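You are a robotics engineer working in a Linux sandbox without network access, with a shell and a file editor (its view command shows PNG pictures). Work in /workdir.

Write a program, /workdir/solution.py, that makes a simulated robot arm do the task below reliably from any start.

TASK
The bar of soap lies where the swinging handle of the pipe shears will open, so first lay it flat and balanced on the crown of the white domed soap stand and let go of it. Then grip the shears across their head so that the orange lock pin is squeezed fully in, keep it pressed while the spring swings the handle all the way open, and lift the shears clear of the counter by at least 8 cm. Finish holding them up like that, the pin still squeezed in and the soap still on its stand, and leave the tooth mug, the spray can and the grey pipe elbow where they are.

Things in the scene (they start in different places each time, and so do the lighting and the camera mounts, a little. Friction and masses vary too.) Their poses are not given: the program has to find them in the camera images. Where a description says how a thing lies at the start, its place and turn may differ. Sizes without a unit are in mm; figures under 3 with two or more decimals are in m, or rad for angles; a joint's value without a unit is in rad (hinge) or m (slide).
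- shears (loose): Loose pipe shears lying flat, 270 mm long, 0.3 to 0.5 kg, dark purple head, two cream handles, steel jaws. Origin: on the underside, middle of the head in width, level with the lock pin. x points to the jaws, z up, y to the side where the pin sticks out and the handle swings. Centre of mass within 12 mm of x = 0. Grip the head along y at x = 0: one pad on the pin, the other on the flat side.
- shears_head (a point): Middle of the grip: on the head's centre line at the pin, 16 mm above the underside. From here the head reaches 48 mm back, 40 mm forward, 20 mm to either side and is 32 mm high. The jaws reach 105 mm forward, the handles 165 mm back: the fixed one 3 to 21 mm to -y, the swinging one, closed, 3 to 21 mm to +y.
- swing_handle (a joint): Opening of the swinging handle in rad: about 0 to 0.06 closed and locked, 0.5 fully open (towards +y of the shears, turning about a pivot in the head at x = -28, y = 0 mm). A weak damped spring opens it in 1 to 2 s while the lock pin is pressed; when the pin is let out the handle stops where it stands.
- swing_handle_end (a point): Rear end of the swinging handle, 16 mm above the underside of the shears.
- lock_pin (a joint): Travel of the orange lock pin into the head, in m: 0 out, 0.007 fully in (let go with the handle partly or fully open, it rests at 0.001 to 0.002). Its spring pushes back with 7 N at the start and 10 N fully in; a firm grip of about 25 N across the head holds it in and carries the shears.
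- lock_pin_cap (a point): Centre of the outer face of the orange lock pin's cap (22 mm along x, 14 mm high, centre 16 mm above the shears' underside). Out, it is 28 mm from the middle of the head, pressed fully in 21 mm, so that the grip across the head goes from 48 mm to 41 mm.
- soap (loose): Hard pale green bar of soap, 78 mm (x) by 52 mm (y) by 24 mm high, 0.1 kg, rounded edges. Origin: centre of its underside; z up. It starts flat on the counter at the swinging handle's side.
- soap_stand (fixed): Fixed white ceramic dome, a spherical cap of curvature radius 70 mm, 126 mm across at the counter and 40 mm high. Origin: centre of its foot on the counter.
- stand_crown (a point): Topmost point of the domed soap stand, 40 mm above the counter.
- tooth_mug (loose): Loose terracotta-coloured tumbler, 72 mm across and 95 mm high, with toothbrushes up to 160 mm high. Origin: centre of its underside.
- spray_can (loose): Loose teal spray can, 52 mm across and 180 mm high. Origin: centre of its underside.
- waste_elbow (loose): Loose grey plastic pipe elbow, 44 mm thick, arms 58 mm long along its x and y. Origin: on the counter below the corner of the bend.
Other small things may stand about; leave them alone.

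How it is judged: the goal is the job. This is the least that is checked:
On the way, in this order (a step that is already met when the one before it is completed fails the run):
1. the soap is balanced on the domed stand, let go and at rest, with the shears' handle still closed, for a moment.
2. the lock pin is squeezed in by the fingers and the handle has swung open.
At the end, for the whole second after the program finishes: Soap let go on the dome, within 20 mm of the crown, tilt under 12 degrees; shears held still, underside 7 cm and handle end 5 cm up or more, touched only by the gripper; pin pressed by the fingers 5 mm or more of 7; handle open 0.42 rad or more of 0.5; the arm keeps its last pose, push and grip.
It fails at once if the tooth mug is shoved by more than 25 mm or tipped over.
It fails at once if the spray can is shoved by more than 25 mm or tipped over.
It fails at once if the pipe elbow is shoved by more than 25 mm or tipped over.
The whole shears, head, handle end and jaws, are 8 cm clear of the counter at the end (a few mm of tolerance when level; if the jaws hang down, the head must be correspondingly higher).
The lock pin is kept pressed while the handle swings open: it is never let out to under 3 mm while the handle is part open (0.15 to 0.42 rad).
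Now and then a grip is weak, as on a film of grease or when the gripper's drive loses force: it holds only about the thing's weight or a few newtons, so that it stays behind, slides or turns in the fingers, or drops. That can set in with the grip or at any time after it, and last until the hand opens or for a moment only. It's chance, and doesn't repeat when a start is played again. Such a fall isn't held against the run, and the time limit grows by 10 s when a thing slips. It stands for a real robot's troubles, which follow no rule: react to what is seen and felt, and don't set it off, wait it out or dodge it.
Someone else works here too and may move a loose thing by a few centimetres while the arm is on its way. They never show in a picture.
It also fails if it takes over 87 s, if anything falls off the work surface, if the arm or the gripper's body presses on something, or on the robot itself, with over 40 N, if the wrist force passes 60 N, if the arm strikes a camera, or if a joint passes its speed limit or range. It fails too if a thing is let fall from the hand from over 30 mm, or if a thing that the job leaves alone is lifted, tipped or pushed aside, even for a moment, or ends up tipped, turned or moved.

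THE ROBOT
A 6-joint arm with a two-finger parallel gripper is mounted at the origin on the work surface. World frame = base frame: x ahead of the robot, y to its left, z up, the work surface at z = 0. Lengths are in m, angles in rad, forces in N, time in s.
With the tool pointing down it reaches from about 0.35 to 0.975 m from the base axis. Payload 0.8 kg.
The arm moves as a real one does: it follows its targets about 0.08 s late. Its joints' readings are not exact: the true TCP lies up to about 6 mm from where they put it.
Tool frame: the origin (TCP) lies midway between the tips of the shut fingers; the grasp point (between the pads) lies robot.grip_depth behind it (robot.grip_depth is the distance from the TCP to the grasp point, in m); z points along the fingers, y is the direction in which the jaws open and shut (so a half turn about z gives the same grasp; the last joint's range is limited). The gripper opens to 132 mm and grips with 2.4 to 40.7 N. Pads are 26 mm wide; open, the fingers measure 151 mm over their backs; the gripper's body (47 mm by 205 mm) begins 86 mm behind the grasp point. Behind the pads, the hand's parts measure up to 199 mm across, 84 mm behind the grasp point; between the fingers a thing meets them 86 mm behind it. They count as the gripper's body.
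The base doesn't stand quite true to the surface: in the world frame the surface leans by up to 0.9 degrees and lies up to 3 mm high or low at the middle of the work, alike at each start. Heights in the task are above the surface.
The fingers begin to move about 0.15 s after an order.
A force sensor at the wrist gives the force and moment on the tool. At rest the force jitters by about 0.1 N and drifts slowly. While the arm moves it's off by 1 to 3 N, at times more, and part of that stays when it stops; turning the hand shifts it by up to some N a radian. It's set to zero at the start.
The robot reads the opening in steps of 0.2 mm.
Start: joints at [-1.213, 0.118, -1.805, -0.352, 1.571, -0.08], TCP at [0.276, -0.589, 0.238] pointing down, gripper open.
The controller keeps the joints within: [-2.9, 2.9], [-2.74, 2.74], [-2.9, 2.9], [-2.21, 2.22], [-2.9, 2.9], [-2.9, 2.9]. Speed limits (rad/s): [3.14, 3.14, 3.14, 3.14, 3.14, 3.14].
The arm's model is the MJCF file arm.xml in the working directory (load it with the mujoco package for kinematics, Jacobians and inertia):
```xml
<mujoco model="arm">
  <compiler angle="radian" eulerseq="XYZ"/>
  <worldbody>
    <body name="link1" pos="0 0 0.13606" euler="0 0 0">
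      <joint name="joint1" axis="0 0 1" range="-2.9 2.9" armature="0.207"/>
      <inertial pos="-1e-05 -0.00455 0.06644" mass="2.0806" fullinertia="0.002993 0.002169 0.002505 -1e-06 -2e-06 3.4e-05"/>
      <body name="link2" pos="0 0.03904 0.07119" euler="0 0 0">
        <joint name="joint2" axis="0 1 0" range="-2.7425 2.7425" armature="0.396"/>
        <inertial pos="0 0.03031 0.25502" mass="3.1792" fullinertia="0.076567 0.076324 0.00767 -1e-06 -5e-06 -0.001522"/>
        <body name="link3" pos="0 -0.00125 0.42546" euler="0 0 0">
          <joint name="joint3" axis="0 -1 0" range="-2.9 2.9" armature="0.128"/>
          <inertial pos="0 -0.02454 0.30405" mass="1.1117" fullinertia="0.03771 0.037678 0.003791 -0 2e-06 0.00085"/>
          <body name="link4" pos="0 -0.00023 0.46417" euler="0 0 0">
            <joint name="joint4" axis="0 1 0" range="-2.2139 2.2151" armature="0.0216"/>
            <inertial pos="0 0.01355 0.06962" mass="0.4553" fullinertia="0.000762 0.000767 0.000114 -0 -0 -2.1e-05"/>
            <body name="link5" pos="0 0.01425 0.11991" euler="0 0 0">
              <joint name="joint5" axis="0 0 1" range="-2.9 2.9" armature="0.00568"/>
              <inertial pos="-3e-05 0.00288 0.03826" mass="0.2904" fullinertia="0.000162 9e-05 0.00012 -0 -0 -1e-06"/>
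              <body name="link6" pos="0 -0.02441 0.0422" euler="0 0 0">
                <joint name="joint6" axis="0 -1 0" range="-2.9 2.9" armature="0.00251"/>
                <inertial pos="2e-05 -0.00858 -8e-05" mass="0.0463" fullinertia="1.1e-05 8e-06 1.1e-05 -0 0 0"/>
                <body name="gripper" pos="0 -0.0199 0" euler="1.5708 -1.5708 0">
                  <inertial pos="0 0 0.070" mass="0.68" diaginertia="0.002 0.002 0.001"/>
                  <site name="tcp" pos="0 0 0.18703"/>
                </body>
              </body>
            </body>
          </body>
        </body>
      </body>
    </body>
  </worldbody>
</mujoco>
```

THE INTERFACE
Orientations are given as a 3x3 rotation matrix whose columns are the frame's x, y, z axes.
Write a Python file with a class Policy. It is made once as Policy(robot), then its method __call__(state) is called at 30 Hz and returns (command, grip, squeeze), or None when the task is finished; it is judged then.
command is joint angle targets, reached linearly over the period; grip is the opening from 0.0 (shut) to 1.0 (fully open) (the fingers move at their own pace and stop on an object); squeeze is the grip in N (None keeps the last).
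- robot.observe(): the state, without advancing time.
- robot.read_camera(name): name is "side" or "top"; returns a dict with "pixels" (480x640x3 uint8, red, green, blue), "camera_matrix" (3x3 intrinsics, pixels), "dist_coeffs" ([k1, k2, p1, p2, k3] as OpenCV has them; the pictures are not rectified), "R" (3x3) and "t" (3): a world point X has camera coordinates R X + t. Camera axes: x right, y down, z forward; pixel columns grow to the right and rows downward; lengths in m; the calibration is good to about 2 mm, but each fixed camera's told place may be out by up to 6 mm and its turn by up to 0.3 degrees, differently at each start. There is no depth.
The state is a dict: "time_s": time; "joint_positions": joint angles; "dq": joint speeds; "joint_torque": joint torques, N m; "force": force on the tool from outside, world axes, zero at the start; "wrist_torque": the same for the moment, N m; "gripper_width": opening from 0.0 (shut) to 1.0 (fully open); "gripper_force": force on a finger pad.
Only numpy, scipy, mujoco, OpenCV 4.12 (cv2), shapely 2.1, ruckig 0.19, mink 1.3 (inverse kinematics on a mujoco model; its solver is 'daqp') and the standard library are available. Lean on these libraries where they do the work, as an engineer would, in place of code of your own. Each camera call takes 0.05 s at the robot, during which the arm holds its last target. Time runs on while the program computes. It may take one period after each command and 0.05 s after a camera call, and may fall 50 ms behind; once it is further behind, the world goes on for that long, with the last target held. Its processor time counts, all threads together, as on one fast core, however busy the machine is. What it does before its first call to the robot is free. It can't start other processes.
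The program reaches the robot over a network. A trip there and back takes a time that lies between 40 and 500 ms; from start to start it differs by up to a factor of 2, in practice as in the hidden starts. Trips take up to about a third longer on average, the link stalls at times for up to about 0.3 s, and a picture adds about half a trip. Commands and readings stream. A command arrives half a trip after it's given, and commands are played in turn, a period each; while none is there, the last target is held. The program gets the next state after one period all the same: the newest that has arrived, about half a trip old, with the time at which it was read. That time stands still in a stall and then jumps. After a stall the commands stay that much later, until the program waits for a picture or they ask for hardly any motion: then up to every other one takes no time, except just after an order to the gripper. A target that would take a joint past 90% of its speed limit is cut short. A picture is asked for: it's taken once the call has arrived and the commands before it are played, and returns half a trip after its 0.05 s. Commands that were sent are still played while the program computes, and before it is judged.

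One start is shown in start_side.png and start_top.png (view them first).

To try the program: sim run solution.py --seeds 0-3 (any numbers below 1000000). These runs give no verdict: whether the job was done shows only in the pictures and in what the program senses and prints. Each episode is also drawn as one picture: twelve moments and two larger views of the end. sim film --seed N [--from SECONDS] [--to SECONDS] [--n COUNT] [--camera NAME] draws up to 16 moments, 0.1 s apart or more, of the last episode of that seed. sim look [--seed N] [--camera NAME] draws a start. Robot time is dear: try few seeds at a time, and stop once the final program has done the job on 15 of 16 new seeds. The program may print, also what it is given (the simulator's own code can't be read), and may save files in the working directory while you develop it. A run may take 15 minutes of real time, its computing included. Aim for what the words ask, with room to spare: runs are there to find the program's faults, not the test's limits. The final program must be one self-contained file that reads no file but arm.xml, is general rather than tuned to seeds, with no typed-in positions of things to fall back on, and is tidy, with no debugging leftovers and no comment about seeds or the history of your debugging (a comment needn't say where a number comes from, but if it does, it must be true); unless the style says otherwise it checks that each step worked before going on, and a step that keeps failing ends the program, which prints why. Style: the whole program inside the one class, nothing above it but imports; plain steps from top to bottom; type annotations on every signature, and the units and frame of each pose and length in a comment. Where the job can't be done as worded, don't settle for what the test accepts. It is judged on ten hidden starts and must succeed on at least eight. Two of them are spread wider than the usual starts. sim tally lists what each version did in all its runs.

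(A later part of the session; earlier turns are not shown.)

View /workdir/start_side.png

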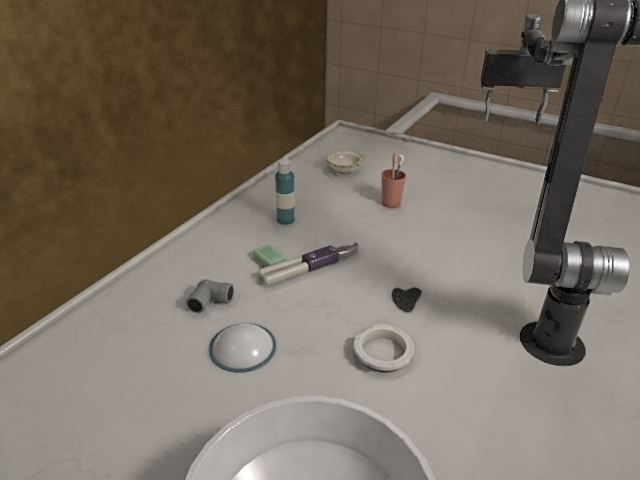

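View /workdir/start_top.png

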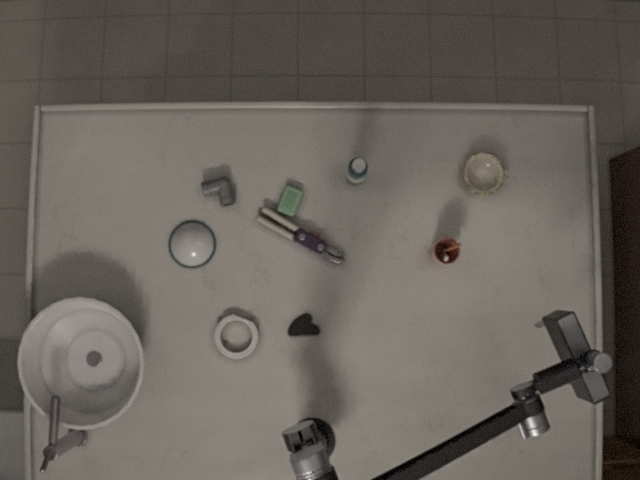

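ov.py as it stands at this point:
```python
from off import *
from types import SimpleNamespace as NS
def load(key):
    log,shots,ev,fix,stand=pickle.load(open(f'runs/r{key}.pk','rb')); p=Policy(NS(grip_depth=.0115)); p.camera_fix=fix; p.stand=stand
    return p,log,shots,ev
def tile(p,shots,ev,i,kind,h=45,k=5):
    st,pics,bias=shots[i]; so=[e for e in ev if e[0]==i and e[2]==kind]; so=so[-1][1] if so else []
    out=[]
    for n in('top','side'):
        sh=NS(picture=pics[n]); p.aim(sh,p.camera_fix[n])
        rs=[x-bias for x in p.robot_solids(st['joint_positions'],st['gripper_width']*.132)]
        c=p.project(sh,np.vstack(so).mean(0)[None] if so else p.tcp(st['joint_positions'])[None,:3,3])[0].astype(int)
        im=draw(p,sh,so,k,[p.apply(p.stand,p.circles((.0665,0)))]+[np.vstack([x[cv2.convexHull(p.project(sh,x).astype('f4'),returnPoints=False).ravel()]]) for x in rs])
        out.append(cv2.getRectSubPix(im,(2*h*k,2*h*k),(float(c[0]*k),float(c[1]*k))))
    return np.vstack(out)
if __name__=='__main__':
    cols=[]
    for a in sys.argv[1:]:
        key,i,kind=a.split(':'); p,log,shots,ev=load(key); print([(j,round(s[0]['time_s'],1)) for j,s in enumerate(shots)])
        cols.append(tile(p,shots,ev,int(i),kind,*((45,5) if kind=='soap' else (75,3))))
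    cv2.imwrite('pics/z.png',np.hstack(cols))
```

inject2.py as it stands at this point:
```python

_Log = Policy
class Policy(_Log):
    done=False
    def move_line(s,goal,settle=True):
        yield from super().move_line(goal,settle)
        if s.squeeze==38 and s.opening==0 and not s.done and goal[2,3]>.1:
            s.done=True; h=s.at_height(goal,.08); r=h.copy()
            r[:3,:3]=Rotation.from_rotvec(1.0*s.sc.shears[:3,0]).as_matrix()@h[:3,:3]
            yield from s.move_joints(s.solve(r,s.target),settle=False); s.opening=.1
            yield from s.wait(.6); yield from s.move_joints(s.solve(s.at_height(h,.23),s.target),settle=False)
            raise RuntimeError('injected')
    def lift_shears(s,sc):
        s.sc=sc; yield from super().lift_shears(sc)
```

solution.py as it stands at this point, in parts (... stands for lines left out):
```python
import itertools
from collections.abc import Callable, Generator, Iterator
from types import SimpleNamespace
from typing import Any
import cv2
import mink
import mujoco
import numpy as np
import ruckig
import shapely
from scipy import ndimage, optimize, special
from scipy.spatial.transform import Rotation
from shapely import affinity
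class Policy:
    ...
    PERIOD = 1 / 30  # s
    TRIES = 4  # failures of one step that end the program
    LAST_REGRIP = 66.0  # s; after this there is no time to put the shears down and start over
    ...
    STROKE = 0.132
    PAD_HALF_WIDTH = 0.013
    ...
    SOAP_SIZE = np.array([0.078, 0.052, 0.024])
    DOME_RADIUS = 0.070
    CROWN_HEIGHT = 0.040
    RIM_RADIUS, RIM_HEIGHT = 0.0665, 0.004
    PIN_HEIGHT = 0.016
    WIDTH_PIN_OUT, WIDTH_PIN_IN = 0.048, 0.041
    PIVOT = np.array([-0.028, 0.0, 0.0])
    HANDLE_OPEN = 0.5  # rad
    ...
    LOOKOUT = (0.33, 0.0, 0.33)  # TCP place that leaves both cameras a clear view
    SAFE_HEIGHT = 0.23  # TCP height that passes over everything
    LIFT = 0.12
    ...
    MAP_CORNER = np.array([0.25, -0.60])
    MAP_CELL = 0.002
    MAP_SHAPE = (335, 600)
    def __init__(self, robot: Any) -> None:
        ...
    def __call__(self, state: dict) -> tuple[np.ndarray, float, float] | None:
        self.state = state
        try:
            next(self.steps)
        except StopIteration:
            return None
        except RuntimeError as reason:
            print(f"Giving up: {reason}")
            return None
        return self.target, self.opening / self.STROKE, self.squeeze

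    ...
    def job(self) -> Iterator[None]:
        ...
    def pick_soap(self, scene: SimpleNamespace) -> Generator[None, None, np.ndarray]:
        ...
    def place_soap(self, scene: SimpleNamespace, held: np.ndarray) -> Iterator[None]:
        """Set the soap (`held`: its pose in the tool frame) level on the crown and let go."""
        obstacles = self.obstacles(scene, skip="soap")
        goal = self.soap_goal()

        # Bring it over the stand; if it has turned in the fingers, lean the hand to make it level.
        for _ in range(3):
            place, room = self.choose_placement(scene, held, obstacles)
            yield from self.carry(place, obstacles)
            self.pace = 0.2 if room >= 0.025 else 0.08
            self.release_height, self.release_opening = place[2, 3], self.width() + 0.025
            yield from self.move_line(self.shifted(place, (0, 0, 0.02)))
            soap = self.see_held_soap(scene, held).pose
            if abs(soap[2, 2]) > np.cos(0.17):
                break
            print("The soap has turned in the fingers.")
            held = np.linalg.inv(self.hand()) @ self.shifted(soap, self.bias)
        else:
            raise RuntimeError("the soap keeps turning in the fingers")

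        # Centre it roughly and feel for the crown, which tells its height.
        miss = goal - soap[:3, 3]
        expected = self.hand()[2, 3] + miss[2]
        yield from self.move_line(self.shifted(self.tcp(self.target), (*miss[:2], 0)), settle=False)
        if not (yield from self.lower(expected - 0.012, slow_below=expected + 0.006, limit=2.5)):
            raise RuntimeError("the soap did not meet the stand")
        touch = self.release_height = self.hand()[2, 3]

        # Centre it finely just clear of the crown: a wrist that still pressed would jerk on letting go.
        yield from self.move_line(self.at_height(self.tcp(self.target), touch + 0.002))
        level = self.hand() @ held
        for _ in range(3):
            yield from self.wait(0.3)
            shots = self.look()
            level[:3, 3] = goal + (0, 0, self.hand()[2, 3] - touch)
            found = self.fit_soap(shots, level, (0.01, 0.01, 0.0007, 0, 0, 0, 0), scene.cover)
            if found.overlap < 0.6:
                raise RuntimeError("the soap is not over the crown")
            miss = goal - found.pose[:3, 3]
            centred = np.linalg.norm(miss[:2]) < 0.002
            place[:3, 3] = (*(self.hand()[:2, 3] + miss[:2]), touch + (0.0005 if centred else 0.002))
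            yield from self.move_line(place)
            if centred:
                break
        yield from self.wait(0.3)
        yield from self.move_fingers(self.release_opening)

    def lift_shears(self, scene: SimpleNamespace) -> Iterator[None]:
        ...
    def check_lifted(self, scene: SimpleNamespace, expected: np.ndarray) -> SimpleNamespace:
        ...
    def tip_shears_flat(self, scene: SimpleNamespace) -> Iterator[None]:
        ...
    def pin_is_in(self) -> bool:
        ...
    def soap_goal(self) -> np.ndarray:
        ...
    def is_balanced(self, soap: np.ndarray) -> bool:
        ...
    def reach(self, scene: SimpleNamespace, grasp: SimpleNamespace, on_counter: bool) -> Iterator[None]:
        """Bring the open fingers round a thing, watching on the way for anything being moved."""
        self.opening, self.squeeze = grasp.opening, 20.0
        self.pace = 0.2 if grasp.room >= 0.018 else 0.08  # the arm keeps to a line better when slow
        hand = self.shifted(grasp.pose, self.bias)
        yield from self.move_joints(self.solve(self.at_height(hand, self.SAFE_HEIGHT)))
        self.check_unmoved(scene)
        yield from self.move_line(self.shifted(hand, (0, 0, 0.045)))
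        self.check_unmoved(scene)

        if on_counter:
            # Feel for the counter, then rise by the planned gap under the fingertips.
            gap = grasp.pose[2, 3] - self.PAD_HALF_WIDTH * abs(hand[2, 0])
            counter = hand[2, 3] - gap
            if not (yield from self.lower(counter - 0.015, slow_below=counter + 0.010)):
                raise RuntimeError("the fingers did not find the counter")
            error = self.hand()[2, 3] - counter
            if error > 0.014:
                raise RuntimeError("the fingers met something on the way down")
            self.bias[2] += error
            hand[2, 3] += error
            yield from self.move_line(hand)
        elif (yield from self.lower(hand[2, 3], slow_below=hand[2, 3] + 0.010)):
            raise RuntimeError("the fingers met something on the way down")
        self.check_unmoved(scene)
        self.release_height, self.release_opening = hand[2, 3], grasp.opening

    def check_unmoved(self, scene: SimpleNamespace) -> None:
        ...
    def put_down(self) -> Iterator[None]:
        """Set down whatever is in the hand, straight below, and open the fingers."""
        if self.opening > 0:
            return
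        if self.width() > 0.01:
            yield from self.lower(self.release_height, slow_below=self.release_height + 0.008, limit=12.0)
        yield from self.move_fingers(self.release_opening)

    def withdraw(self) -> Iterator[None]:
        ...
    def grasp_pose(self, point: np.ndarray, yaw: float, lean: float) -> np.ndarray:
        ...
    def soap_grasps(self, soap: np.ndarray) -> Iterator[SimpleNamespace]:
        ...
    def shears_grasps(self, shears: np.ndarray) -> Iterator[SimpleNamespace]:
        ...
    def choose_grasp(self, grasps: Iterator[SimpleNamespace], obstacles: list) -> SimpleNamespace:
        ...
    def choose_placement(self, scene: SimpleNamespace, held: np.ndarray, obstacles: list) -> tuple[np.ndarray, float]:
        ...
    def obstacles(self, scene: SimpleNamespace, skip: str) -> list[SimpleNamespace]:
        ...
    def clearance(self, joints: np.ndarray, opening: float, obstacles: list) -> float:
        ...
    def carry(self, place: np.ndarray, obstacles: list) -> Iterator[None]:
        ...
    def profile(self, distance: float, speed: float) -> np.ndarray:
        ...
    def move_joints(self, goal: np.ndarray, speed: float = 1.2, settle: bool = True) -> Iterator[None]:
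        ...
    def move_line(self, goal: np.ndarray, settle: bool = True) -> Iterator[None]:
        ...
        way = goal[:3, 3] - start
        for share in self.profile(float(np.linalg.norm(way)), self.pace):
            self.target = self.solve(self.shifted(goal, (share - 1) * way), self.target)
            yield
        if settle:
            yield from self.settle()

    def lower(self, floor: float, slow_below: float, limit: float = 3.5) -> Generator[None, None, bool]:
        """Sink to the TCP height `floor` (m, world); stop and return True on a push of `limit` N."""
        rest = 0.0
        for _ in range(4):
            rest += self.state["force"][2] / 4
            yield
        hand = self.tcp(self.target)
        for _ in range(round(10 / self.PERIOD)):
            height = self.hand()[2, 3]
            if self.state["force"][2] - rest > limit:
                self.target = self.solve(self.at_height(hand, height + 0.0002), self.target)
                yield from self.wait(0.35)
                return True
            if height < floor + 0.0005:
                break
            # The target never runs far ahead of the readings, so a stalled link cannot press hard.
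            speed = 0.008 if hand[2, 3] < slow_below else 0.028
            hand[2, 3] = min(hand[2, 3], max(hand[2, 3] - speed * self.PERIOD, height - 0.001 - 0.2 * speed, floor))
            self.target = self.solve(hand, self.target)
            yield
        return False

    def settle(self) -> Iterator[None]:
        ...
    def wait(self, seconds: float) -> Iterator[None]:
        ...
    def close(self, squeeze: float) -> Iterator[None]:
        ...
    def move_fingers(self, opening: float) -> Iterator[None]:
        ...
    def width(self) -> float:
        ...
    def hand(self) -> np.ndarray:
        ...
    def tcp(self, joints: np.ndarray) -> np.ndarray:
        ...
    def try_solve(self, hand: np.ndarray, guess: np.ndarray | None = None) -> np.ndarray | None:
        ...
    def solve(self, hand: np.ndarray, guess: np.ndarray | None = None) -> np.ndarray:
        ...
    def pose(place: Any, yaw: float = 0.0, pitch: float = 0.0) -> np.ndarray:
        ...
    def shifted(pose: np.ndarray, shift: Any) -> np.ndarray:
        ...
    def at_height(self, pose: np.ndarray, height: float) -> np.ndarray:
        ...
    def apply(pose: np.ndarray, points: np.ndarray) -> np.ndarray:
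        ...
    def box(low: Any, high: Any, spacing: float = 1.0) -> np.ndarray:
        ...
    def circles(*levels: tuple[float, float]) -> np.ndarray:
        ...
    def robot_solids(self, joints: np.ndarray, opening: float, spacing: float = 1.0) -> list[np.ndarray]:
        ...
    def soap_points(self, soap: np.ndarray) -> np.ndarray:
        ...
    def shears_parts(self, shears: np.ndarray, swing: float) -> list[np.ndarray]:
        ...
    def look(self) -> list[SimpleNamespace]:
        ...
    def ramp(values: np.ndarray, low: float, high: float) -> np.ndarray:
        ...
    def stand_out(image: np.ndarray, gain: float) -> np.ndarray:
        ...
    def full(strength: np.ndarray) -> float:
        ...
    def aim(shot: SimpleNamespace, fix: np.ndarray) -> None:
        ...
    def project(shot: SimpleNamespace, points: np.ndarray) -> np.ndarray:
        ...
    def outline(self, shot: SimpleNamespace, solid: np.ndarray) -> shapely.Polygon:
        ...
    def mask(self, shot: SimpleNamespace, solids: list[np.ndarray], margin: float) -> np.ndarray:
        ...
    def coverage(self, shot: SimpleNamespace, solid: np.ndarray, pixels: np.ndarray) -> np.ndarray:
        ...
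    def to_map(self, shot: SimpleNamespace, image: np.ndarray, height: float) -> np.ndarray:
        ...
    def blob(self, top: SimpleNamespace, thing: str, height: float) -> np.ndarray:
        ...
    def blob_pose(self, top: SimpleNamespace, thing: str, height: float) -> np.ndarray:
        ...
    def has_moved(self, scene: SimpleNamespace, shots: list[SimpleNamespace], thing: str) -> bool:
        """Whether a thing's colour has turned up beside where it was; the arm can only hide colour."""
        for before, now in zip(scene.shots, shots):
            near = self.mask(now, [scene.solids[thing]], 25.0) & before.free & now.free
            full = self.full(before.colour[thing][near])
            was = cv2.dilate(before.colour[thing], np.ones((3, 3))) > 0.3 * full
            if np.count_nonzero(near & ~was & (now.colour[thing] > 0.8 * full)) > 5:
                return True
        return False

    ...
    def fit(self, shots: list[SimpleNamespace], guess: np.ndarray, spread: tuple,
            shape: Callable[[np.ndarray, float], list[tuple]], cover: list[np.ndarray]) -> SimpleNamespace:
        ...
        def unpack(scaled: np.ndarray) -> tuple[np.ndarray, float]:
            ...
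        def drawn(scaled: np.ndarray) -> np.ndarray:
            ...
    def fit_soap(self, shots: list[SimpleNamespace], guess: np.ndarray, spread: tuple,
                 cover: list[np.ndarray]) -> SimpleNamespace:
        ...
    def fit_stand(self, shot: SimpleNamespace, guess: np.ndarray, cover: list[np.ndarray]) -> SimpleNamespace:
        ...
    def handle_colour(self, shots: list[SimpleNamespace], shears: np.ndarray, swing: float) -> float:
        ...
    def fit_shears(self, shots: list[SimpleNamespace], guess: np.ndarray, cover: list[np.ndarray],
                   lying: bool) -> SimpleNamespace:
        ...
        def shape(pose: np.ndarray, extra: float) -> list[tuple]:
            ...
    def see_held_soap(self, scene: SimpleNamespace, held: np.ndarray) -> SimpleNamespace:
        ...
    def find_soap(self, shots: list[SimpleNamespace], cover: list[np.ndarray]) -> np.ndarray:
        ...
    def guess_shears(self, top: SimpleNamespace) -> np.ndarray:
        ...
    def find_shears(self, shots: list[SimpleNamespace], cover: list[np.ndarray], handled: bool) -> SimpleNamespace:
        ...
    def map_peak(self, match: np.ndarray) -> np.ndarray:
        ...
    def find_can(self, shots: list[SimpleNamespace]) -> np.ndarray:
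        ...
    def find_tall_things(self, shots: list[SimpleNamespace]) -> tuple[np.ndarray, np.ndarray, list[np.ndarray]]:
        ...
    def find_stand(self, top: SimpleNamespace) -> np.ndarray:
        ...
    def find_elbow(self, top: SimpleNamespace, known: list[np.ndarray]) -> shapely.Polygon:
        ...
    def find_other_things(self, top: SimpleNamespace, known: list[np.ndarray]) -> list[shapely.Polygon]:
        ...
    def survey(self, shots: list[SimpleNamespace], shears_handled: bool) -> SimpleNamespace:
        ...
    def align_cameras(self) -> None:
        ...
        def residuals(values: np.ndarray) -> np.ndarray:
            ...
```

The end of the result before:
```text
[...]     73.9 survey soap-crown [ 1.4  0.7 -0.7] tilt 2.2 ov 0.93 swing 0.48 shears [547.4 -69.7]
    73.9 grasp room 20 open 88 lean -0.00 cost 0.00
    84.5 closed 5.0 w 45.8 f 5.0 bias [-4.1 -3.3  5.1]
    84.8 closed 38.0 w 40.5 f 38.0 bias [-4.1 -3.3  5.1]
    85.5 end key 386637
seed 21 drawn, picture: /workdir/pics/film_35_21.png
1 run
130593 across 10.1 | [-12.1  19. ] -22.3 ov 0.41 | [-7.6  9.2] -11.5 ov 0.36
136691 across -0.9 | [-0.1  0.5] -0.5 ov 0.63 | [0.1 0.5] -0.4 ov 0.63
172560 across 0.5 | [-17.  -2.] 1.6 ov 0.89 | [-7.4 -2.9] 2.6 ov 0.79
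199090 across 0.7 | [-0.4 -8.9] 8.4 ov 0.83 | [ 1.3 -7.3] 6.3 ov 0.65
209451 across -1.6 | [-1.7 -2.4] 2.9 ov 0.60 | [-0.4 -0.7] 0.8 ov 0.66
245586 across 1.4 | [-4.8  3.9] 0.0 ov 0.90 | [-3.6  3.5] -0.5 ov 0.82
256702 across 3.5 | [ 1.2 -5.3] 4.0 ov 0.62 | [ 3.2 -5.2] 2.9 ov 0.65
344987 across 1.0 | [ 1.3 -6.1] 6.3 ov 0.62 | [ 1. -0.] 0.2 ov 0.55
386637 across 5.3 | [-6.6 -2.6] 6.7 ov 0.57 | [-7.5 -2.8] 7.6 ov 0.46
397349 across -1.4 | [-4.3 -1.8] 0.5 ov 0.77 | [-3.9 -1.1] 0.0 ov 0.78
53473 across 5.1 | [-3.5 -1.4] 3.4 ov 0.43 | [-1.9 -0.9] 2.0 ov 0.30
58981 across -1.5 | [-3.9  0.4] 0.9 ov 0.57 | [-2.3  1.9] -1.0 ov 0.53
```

```bash
cd /workdir; python - <<'E'
from ov import *
from scipy.spatial.transform import Rotation
p,log,shots,ev=load(386637)
for st,q,o,sq in log[::5]:
    if 10.5<st['time_s']<15.5: print('%.2f'%st['time_s'],(p.tcp(st['joint_positions'])[2,3]*1e3).round(1),st['force'],'%.1f %.1f'%(st['gripper_width']*132,st['gripper_force']),o)
for key in (386637,209451,199090):
    p,log,shots,ev=load(key); q=log[-1][1]; h=p.at_height(p.tcp(q),.08); x=h[:3,0]*-np.sign(h[1,0])
    for a in (.8,.9,1.):
        r=h.copy(); r[:3,:3]=Rotation.from_rotvec(a*x).as_matrix()@h[:3,:3]; j=p.try_solve(r,q); print(key,a,j, None if j is None else p.clearance(j,.04,[]))
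E
```

```text
10.97 4.7 [-3.5 -0.1  7.1] 92.0 3.5 0.0
11.14 4.7 [-0.   0.1  4.1] 77.7 2.0 0.0
11.31 4.7 [ 2.  -0.3  1.5] 51.8 25.7 0.0
11.47 4.8 [-0.   0.3  0.9] 51.8 15.1 0.0
11.63 4.9 [0.2 0.  0.5] 51.8 3.1 0.092
11.81 5.0 [-4.6 -0.2  6.9] 55.2 3.6 0.092
11.97 5.1 [-10.9   0.3  13.9] 83.9 7.8 0.092
12.14 5.7 [-0.5  0.1 -0.4] 91.8 0.0 0.092
12.31 5.3 [-0.1 -0.1 -0.3] 92.0 0.0 0.092
12.47 5.4 [ 0.1  0.2 -0. ] 92.0 0.0 0.0
12.64 5.8 [-0.3  0.  -0.3] 91.8 0.0 0.0
12.80 6.2 [0.2 0.3 0.3] 66.4 0.0 0.0
12.97 5.5 [-0.1  0.1 -0.5] 51.8 25.0 0.0
13.13 5.6 [-0.   0.1 -0.3] 51.8 3.1 0.0
13.31 5.6 [-0.1  0.  -0.2] 51.8 2.6 0.0
13.47 8.8 [ 0.1  0.3 -0.8] 51.8 2.6 0.0
13.63 23.6 [-0.4 -0.4 -0.4] 51.8 2.6 0.0
13.81 45.7 [0.5 0.4 0. ] 5.7 0.0 0.0
13.97 56.6 [0.5 0.2 0.5] 0.5 0.0 0.0
14.42 57.3 [ 0.1  0.2 -0.1] 0.5 0.0 0.092
14.59 57.3 [0.2 0.2 0.1] 8.7 0.0 0.092
14.76 57.4 [-0.   0.1 -0.1] 41.2 0.0 0.092
14.93 57.4 [ 0.   0.2 -0. ] 75.5 0.0 0.092
15.08 57.3 [-0.   0.2 -0.1] 91.3 0.0 0.092
15.26 57.4 [ 0.2  0.1 -0.1] 92.0 0.0 0.092
15.42 57.4 [ 0.2 -0.1 -0.1] 92.0 0.0 0.092
386637 0.8 None None
386637 0.9 None None
386637 1.0 None None
209451 0.8 [ 0.2  0.5 -2.4 -1.9  1.  -0.9] 0.05765813797661043
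209451 0.9 [ 0.2  0.6 -2.4 -2.   1.  -1. ] 0.04376193860539458
209451 1.0 None None
199090 0.8 [-0.3  0.5 -2.4 -2.   1.9  1.2] 0.05765813791793163
199090 0.9 None None
199090 1.0 None None
```

```bash
cd /workdir; python - <<'E'
from ov import *
p,log,shots,ev=load(386637)
for st,q,o,sq in log[::2]:
    if 8.6<st['time_s']<11.3: print('%.2f'%st['time_s'],(p.tcp(q)[:3,3]*1e3),(p.tcp(st['joint_positions'])[:3,3]*1e3),st['force'],'%.1f'%(st['gripper_width']*132),o)
for f in sorted(glob.glob('runs/*.pk')):
    p,log,shots,ev=load(f[6:-3]); o=[]
    for a,b in zip(log,log[1:]):
        if a[2]>0 and b[2]==0: o+=['| %.1f %.1f F %.1f'%(p.tcp(b[1])[2,3]*1e3,p.tcp(b[0]['joint_positions'])[2,3]*1e3,b[0]['force'][2])]
    print(f,*o)
E
```

```text
8.63 [674.1 -26.4   4.9] [674.8 -26.6   4.7] [-5.6  0.2  8.1] 92.0 0.092
8.69 [674.1 -26.4   4.9] [674.8 -26.6   4.7] [-5.5  0.1  8.3] 92.0 0.092
8.77 [674.1 -26.4   5. ] [674.9 -26.6   4.7] [-5.5 -0.   8.1] 92.0 0.092
8.82 [674.1 -26.4   5.8] [674.8 -26.6   4.7] [-5.4  0.1  8.3] 92.0 0.092
8.89 [674.1 -26.4   6.7] [674.8 -26.6   4.7] [-5.2 -0.   7.9] 92.0 0.092
8.96 [674.1 -26.4   7.2] [674.8 -26.6   4.7] [-4.9 -0.1  7.8] 92.0 0.092
9.03 [674.1 -26.4   7.2] [674.8 -26.6   4.7] [-4.  -0.2  7.4] 92.0 0.092
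9.09 [674.1 -26.4   7.2] [674.8 -26.6   4.7] [-3.7 -0.2  7.2] 92.0 0.092
9.17 [674.1 -26.4   7.2] [674.8 -26.6   4.7] [-3.5 -0.1  7.1] 92.0 0.092
9.22 [674.1 -26.4   7.2] [674.8 -26.6   4.7] [-3.4 -0.1  7.1] 92.0 0.092
9.29 [674.1 -26.4   7.2] [674.8 -26.6   4.7] [-3.5 -0.2  7.2] 92.0 0.092
9.37 [674.1 -26.4   7.2] [674.8 -26.6   4.7] [-3.5 -0.1  7.1] 92.0 0.092
9.43 [674.1 -26.4   7.2] [674.8 -26.6   4.7] [-3.5 -0.1  7.1] 92.0 0.092
9.50 [674.1 -26.4   7.2] [674.8 -26.6   4.7] [-3.4 -0.3  7.2] 92.0 0.092
9.56 [674.1 -26.4   7.2] [674.8 -26.6   4.7] [-3.4 -0.1  7.2] 92.0 0.092
9.62 [674.1 -26.4   7.2] [674.8 -26.6   4.7] [-3.4 -0.2  7.2] 92.0 0.092
9.70 [674.1 -26.4   7.2] [674.8 -26.5   4.7] [-3.5 -0.1  7.1] 92.0 0.092
9.76 [674.1 -26.4   7.2] [674.8 -26.6   4.7] [-3.5 -0.2  7.2] 92.0 0.092
9.83 [674.1 -26.4   7.2] [674.8 -26.6   4.7] [-3.5 -0.2  7.1] 92.0 0.092
9.90 [674.1 -26.4   7.2] [674.8 -26.6   4.7] [-3.5 -0.2  7.1] 92.0 0.092
9.96 [674.1 -26.4   7.2] [674.8 -26.6   4.7] [-3.5 -0.2  7.1] 92.0 0.092
10.03 [674.1 -26.4   7.2] [674.8 -26.5   4.7] [-3.5 -0.1  7.2] 92.0 0.092
10.09 [674.1 -26.4   7.2] [674.8 -26.6   4.7] [-3.4 -0.2  7.2] 92.0 0.092
10.17 [674.1 -26.4   7.2] [674.8 -26.6   4.7] [-3.5 -0.2  7.1] 92.0 0.092
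10.23 [674.1 -26.4   7.2] [674.8 -26.6   4.7] [-3.4 -0.1  7.1] 92.0 0.092
10.29 [674.1 -26.4   7.2] [674.8 -26.6   4.7] [-3.4 -0.2  7.2] 92.0 0.092
10.37 [674.1 -26.4   7.2] [674.8 -26.6   4.7] [-3.4 -0.2  7.1] 92.0 0.092
10.43 [674.1 -26.4   7.2] [674.8 -26.6   4.7] [-3.5 -0.1  7.2] 92.0 0.092
10.49 [674.1 -26.4   7.2] [674.9 -26.6   4.7] [-3.5 -0.2  7.2] 92.0 0.092
10.88 [674.1 -26.4   7.2] [674.8 -26.6   4.7] [-3.4 -0.2  7.2] 92.0 0.0
10.93 [674.1 -26.4   7.2] [674.8 -26.6   4.7] [-3.6 -0.1  7.2] 92.0 0.0
11.00 [674.1 -26.4   7.2] [674.8 -26.6   4.7] [-3.6 -0.3  7.1] 92.0 0.0
11.07 [674.1 -26.4   7.2] [675.1 -26.5   4.7] [-0.3 -0.1  4.1] 89.7 0.0
11.14 [674.1 -26.4   7.2] [675.1 -26.3   4.7] [-0.   0.1  4.1] 77.7 0.0
11.21 [674.1 -26.4   7.2] [675.  -26.2   4.7] [0.4 0.  4. ] 64.8 0.0
11.27 [674.1 -26.4   7.2] [674.6 -25.8   4.7] [1.6 0.3 1.9] 53.0 0.0
runs/r130593.pk | 9.0 6.5 F 5.4 | 10.5 10.0 F 0.3 | 10.5 10.0 F -0.1
runs/r136691.pk | 8.6 8.3 F 0.1 | 9.9 9.2 F 0.1
runs/r172560.pk | 13.9 12.7 F -0.1 | 13.9 12.6 F -0.3
runs/r199090.pk | 7.6 5.6 F 0.3 | 9.6 8.7 F 0.0 | 9.5 9.1 F -0.0
runs/r209451.pk | 7.8 5.8 F 0.9 | 9.9 9.4 F 0.1 | 10.0 9.4 F -0.0
runs/r245586.pk | 10.9 10.2 F 0.1 | 9.2 8.3 F -0.0
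runs/r256702.pk | 14.3 13.4 F -0.6 | 9.4 8.6 F -0.0
runs/r344987.pk | 8.0 7.2 F -0.4 | 9.4 9.0 F -0.0
runs/r386637.pk | 7.2 4.7 F 7.2 | 7.2 5.9 F 0.1 | 7.2 5.3 F -0.1 | 9.7 9.2 F -0.0 | 9.6 9.1 F 0.2
runs/r397349.pk | 9.0 8.2 F 0.0 | 8.8 8.3 F -0.0 | 10.6 10.0 F 0.1
runs/r53473.pk | 8.2 7.3 F 0.1 | 10.2 9.6 F 0.0
runs/r58981.pk | 8.0 7.5 F -0.0 | 10.1 9.5 F -0.0
```

```bash
cd /workdir; python - <<'E'
s=open('solution.py').read()
def rep(a,b):
    global s
    assert s.count(a)==1,(s.count(a),a); s=s.replace(a,b)
rep('''limit: float = 3.5) -> Generator[None, None, bool]:
        """Sink to the TCP height `floor` (m, world); stop and return True on a push of `limit` N."""''','''limit: float = 3.5) -> Generator[None, None, float | None]:
        """Sink to the TCP height `floor`, slowly below `slow_below` (m, world frame).

        On a push of `limit` N, back off and return the height of the touch; otherwise return None.
        """''')
rep('''                self.target = self.solve(self.at_height(hand, height + 0.0002), self.target)
                yield from self.wait(0.35)
                return True
''','''                # It takes several mm to undo the load, because the joints stick and have play.
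                self.target = self.solve(self.at_height(hand, height + 0.001), self.target)
                yield from self.move_line(self.at_height(hand, height + 0.008), settle=False)
                yield from self.wait(0.2)
                return float(height)
''')
rep('''            yield
        return False
''','''            yield
        return None
''')
rep('''        if not (yield from self.lower(expected - 0.012, slow_below=expected + 0.006, limit=2.5)):
            raise RuntimeError("the soap did not meet the stand")
        touch = self.release_height = self.hand()[2, 3]
''','''        touch = yield from self.lower(expected - 0.012, slow_below=expected + 0.006, limit=2.5)
        if touch is None:
            raise RuntimeError("the soap did not meet the stand")
        self.release_height = touch
''')
rep('''            if not (yield from self.lower(counter - 0.015, slow_below=counter + 0.010)):
                raise RuntimeError("the fingers did not find the counter")
            error = self.hand()[2, 3] - counter
''','''            touch = yield from self.lower(counter - 0.015, slow_below=counter + 0.010)
            if touch is None:
                raise RuntimeError("the fingers did not find the counter")
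            error = touch - counter
''')
rep("slow_below=hand[2, 3] + 0.010)):","slow_below=hand[2, 3] + 0.010)) is not None:")
rep('''            yield from self.lower(self.release_height, slow_below=self.release_height + 0.008, limit=12.0)
''','''            touch = yield from self.lower(self.release_height, slow_below=self.release_height + 0.008, limit=12.0)
            if touch is not None:
                yield from self.move_line(self.at_height(self.tcp(self.target), touch + 0.001))
''')
open('solution.py','w').write(s)
E
sed -i 's/from_rotvec(1.0\*/from_rotvec(0.9*/' inject2.py; cat solution.py tail.py inject2.py > dev_inject.py; sim run dev_inject.py --seeds 27
```

```text
seed 27: ran (69.93 s, 3.35 s of it while the program computed)
  peaks (forces smoothed over 0.04 s; joint_speed as a share of its limit): {'wrist_N': 7.6, 'joint_speed': 0.56}
  printed:
    0.8 survey soap-crown [220.4 418.6 -40. ] tilt 0.0 ov 0.93 swing 0.02 shears [604.7  24.1]
    0.8 grasp room 20 open 92 lean -0.00 cost 0.00
    10.9 closed 25.0 w 51.8 f 25.0 bias [0.  0.  5.3]
    12.0 held: fit-guess [ 2.5 -3.2  0.4] off crown [222.7 415.1  10.2] tilt 4.1 ov 0.96 view 0.29 bias [0.  0.  5.3]
    17.2 held: fit-guess [ 2.  -5.2  0.9] off crown [ 2.  -5.  20.8] tilt 4.1 ov 0.95 view 0.40 bias [0.8 1.4 5.3]
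    21.7 fine [-1.8  0.4  0.9] ov 0.92
    26.6 survey soap-crown [ 0.1 -0.7 -0.8] tilt 2.6 ov 0.93 swing 0.04 shears [604.8  24. ]
    26.6 grasp room 20 open 88 lean -0.00 cost 0.00
    38.1 closed 5.0 w 47.9 f 5.0 bias [0.8 1.4 5.3]
    38.4 closed 38.0 w 40.5 f 38.0 bias [0.8 1.4 5.3]
    39.6 shears d [ 4.2 -1.6  0. ] pitch 0.0 ov 0.75 view 0.50 w 40.5 swing 0.50 F [-0.9  0.7  0.4]
    At 41.6 s, step with the shears: the hand cannot reach [0.6 0.  0.1].
    52.5 shears d [ 0.2 -1.2  0. ] pitch 0.0 ov 0.76 view 0.74 w 88.0 swing 0.49 F [-0.1  0.6 -0. ]
    52.5 shears d [-2.8  4.7  0. ] pitch -0.0 ov 0.61 view 0.70 w 88.0 swing 0.33 F [-0.1  0.6 -0. ]
    52.5 survey soap-crown [ 0.1 -0.7 -0.8] tilt 2.5 ov 0.93 swing 0.49 shears [604.6  24.7]
    52.5 grasp room 20 open 88 lean -0.00 cost 0.00
    63.5 closed 5.0 w 46.0 f 5.0 bias [0.8 1.4 5.4]
    63.8 closed 38.0 w 40.5 f 38.0 bias [0.8 1.4 5.4]
    65.0 shears d [ 4.2 -1.7  0. ] pitch 0.0 ov 0.76 view 0.50 w 40.5 swing 0.51 F [-1.   0.7 -0.5]
    67.6 shears d [-0.8  1.  -0.8] pitch -1.4 ov 0.82 view 0.68 w 40.5 swing 0.51 F [-0.8  0.9 -4.1]
    68.4 shears d [-1.1  0.8 -0.1] pitch -1.2 ov 0.82 view 0.68 w 40.5 swing 0.51 F [-0.9  0.9 -4.2]
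    Done: soap 0.7 mm off the crown, shears 118 mm clear, handle open 0.51 rad, grip 40.5 mm wide.
    68.4 end key 209451
seed 27 drawn, picture: /workdir/pics/film_36_27.png
1 run
```

```bash
cd /workdir; cat > inject2.py <<'E'

_Log = Policy
def _poses(s,goal,x):
    h=s.at_height(goal,.24); z=Rotation.from_rotvec((0,0,1.0)).as_matrix()
    r=h.copy(); r[:3,:3]=z@Rotation.from_rotvec(1.05*x).as_matrix()@h[:3,:3]; r[:2,3]=(.58,-.05)
    return h,r,s.at_height(r,.075)
class Policy(_Log):
    done=False
    def move_line(s,goal,settle=True):
        if s.squeeze==38 and s.opening==0 and not s.done and goal[2,3]>.1:
            s.done=True; h,r,l=_poses(s,goal,s.sc.shears[:3,0]); s.pace=.25
            yield from super().move_line(h,False)
            yield from s.move_joints(s.solve(r,s.target),settle=False); yield from super().move_line(l,False); s.opening=.1
            yield from s.wait(.6)
            raise RuntimeError('injected')
        yield from super().move_line(goal,settle)
    def lift_shears(s,sc):
        s.sc=sc; yield from super().lift_shears(sc)
E
python - <<'E' && { cat solution.py tail.py inject2.py > dev_inject.py; sim run dev_inject.py --seeds 27 | tail -18; }
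from ov import *
from scipy.spatial.transform import Rotation
exec(open('inject2.py').read())
p,log,shots,ev=load(209451); q=log[-1][1]; g=p.tcp(q); x=g[:3,0]*-np.sign(g[1,0])
for T in _poses(p,g,x):
    q=p.solve(T,q); print(q,p.clearance(q,.04,[]))
E
```

```text
[-0.   0.  -1.9 -0.4  1.6 -1.3] 0.1511892021773637
[-0.5  0.1 -2.4 -1.4  2.5 -2.5] 0.1493706495882567
[-0.5  0.6 -2.4 -1.9  2.5 -2.5] 0.01835836895266682
    27.4 grasp room 20 open 88 lean -0.00 cost 0.00
    38.6 closed 5.0 w 47.9 f 5.0 bias [0.3 0.5 5.4]
    39.0 closed 38.0 w 40.5 f 38.0 bias [0.3 0.5 5.4]
    40.2 shears d [ 3.9 -1.5  0. ] pitch 0.0 ov 0.75 view 0.50 w 40.5 swing 0.49 F [-0.9  0.8  0.3]
    At 45.1 s, step with the shears: injected.
    49.9 shears d [ 1.3 -4.   0. ] pitch 0.0 ov 0.72 view 0.85 w 100.0 swing 0.39 F [-0.3  0.7 -0.1]
    49.9 shears d [-4.3  2.4  0. ] pitch -0.0 ov 0.56 view 0.92 w 100.0 swing 0.34 F [-0.3  0.7 -0.1]
    49.9 survey soap-crown [ 0.6 -0.4 -0.8] tilt 3.3 ov 0.93 swing 0.39 shears [582.3 -42.9]
    49.9 grasp room 20 open 88 lean -0.00 cost 0.00
    61.0 closed 5.0 w 46.0 f 5.0 bias [0.3 0.5 5. ]
    61.3 closed 38.0 w 40.5 f 38.0 bias [0.3 0.5 5. ]
    62.6 shears d [3.4 0.2 0. ] pitch 0.0 ov 0.68 view 0.58 w 40.5 swing 0.51 F [-0.2  0.1 -0.5]
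    65.2 shears d [-2.   0.9 -0.2] pitch -2.0 ov 0.83 view 0.57 w 40.5 swing 0.49 F [-0.1 -0.  -3.9]
    66.0 shears d [-0.8  1.4 -0.4] pitch -2.2 ov 0.82 view 0.57 w 40.5 swing 0.50 F [-0.2  0.  -4. ]
    Done: soap 0.7 mm off the crown, shears 116 mm clear, handle open 0.50 rad, grip 40.5 mm wide.
    66.0 end key 209451
seed 27 drawn, picture: /workdir/pics/film_37_27.png
1 run
```

```bash
cd /workdir; cat > inject2.py <<'E'

_Log = Policy
def _poses(s,goal,x):
    h=s.at_height(goal,.26); z=Rotation.from_rotvec((0,0,2.3)).as_matrix()
    r=h.copy(); r[:3,:3]=z@Rotation.from_rotvec(1.4*x).as_matrix()@h[:3,:3]; r[:2,3]=(.52,-.14)
    m=h.copy(); m[:3,:3]=z@h[:3,:3]; m[:2,3]=r[:2,3]
    return h,m,r,s.at_height(r,.10)
class Policy(_Log):
    done=0
    def is_balanced(s,soap): return True
    def move_line(s,goal,settle=True):
        if s.squeeze==38 and s.opening==0 and not s.done and goal[2,3]>.1:
            s.done=1; h,m,r,l=_poses(s,goal,s.sc.shears[:3,0]); s.pace=.25
            yield from super().move_line(h,False)
            yield from s.move_joints(s.solve(m,s.target),settle=False)
            yield from s.move_joints(s.solve(r,s.target),settle=False); yield from super().move_line(l); s.opening=.13
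            yield from s.wait(.6)
            yield from super().move_line(s.shifted(l,-.07*l[:3,2]+(0,0,.0)),False)
            raise RuntimeError('injected')
        yield from super().move_line(goal,settle)
    def lift_shears(s,sc):
        if s.done: return
        s.sc=sc; yield from super().lift_shears(sc)
E
python - <<'E'
from ov import *
from scipy.spatial.transform import Rotation
exec(open('inject2.py').read())
p,log,shots,ev=load(209451); q=[l for l in log if l[0]['time_s']>39.5][0][1]; g=p.tcp(q); x=g[:3,0]*-np.sign(g[1,0])
for T in _poses(p,g,x):
    q=p.try_solve(T,q); print(q,p.clearance(q,.04,[]))
E
```

```text
[-0.   0.  -1.9 -0.3  1.6 -1.3] 0.1519452794204808
None 0.14538927991822154
[-0.6  0.6 -1.3  1.1  2.1  1.7] 0.13457398968978196
[-0.6  0.7 -1.4  0.8  2.1  1.7] 0.0001382813127232818
```

```bash
cd /workdir; sed -i 's/(0,0,2.3)/(0,0,-2.6)/; s/at_height(r,.10)/at_height(r,.11)/; s/(.52,-.14)/(.52,-.08)/' inject2.py; python - <<'E' && { cat solution.py tail.py inject2.py > dev_inject.py; sim run dev_inject.py --seeds 27 | tail -18; }
from ov import *
from scipy.spatial.transform import Rotation
exec(open('inject2.py').read())
p,log,shots,ev=load(209451); q=[l for l in log if l[0]['time_s']>39.5][0][1]; g=p.tcp(q); x=g[:3,0]*-np.sign(g[1,0])
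for T in _poses(p,g,x):
    q=p.solve(T,q); print(q,p.clearance(q,.04,[]))
E
```

```text
[-0.   0.  -1.9 -0.3  1.6 -1.3] 0.1519452794204808
[-0.3 -0.2 -2.1 -0.3  1.6  1.1] 0.14422143254070613
[-0.1  0.6 -1.1  1.2  1.2  1.5] 0.13328565994427038
[-0.1  0.8 -1.3  0.9  1.2  1.5] 0.010138281312297062
seed 27: ran (31.69 s, 2.4 s of it while the program computed)
  peaks (forces smoothed over 0.04 s; joint_speed as a share of its limit): {'wrist_N': 10.13, 'joint_speed': 0.71}
  printed:
    0.8 survey soap-crown [220.3 418.6 -40. ] tilt 0.0 ov 0.92 swing 0.02 shears [604.7  24.2]
    0.8 grasp room 20 open 88 lean -0.00 cost 0.00
    11.1 closed 5.0 w 47.9 f 5.0 bias [0.  0.  5.4]
    11.4 closed 38.0 w 40.5 f 38.0 bias [0.  0.  5.4]
    12.7 shears d [ 2.3 -1.2  0. ] pitch 0.0 ov 0.67 view 0.49 w 40.5 swing 0.31 F [-1.1  0.6 -0.2]
    14.0 shears d [ 2.5 -1.3  0. ] pitch 0.0 ov 0.69 view 0.50 w 40.5 swing 0.39 F [-1.   0.6 -0.2]
    15.4 shears d [ 2.8 -1.4  0. ] pitch 0.0 ov 0.70 view 0.50 w 40.5 swing 0.43 F [-1.1  0.7 -0.2]
    16.7 shears d [ 2.8 -1.3  0. ] pitch 0.0 ov 0.70 view 0.50 w 40.5 swing 0.45 F [-1.   0.6 -0.3]
    At 24.8 s, step with the shears: injected.
    29.5 shears d [-18.8  17.5   0. ] pitch 0.0 ov 0.43 view 0.79 w 130.0 swing 0.04 F [-0.   0.6 -0. ]
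    29.5 shears d [-14.5  14.5   0. ] pitch 0.0 ov 0.31 view 0.80 w 130.0 swing 0.64 F [-0.   0.6 -0. ]
    29.5 survey soap-crown [235.2 401.9 -40. ] tilt 0.0 ov 0.93 swing 0.04 shears [ 317.5 -100.5]
    29.5 end key 209451
seed 27 drawn, picture: /workdir/pics/film_38_27.png
1 run
```

View /workdir/pics/film_38_27.png

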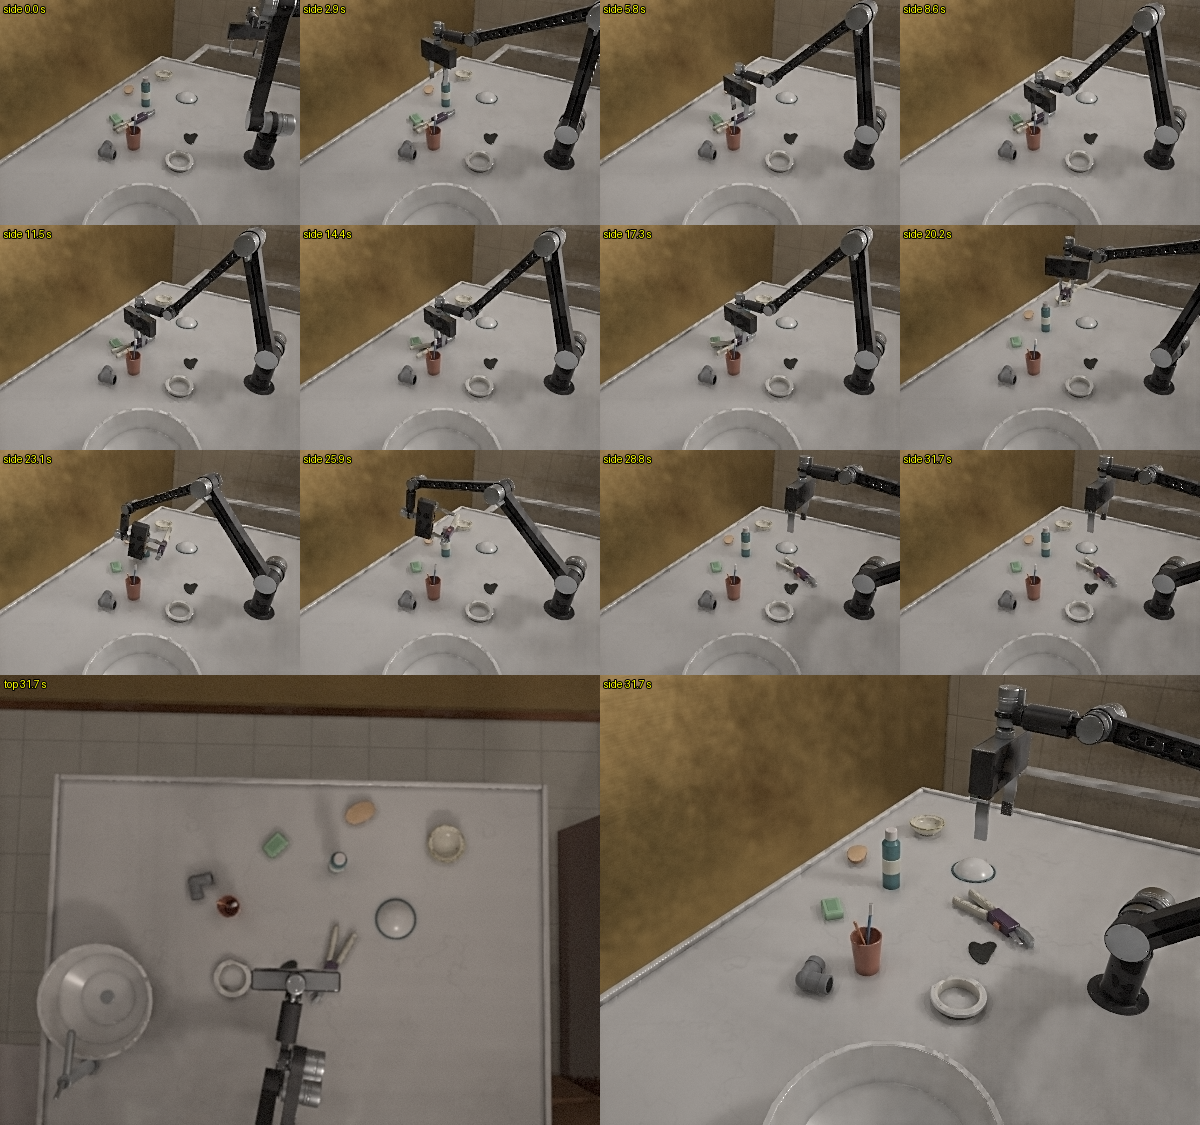

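```bash
cd /workdir; python - <<'E'
from ov import *
p,log,shots,ev=load(199090)
film=cv2.imread('pics/film_31_24.png')[:,:,::-1]; print(film.shape)
st,pics,b=shots[[i for i,s in enumerate(shots) if i and p.tcp(s[0]['joint_positions'])[0,3]<.34][-1]]
pics={n:dict(pics[n],pixels=cv2.resize(np.ascontiguousarray(film[675:,k*600:k*600+600]),(640,480),interpolation=cv2.INTER_CUBIC)) for k,n in enumerate(('top','side'))}
p.bias=b; p.robot=NS(grip_depth=.0115,read_camera=lambda n:pics[n],observe=lambda:st); sh=p.look()
f=p.fit_shears
def g(*a,**k):
    r=f(*a,**k); print('ov',r.overlap,'swing',r.swing); return r
p.fit_shears=g; sc=p.survey(sh,True); np.set_printoptions(precision=3); print(sc.shears)
p.target=st['joint_positions']; p.state=st; Q=[]
for _ in p.tip_shears_flat(sc): p.state=dict(st,joint_positions=p.target,dq=np.zeros(6)); Q.append(p.target)
print(len(Q)/30); low=[q for q in Q if p.tcp(q)[2,3]<.052]
so=p.shears_parts(sc.shears,sc.swing)[:3]+[x-b for q in (low[0],low[-1]) for x in p.robot_solids(q,.004)[0:3:2]]
cv2.imwrite('pics/z.png',np.hstack([draw(p,s,so,4)[650:1250,900:1600] for s in sh]))
E
```

View /workdir/pics/z.png

```text
(1125, 1200, 3)
ov 0.49268782581668774 swing -0.15674970514175662
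ov 0.5953095184710049 swing 0.4183501703541975
[[-0.04   0.    -0.999  0.553]
 [-0.999 -0.     0.04  -0.035]
 [ 0.     1.     0.     0.02 ]
 [ 0.     0.     0.     1.   ]]
The shears lie on their side; tipping them over.
4.8
```

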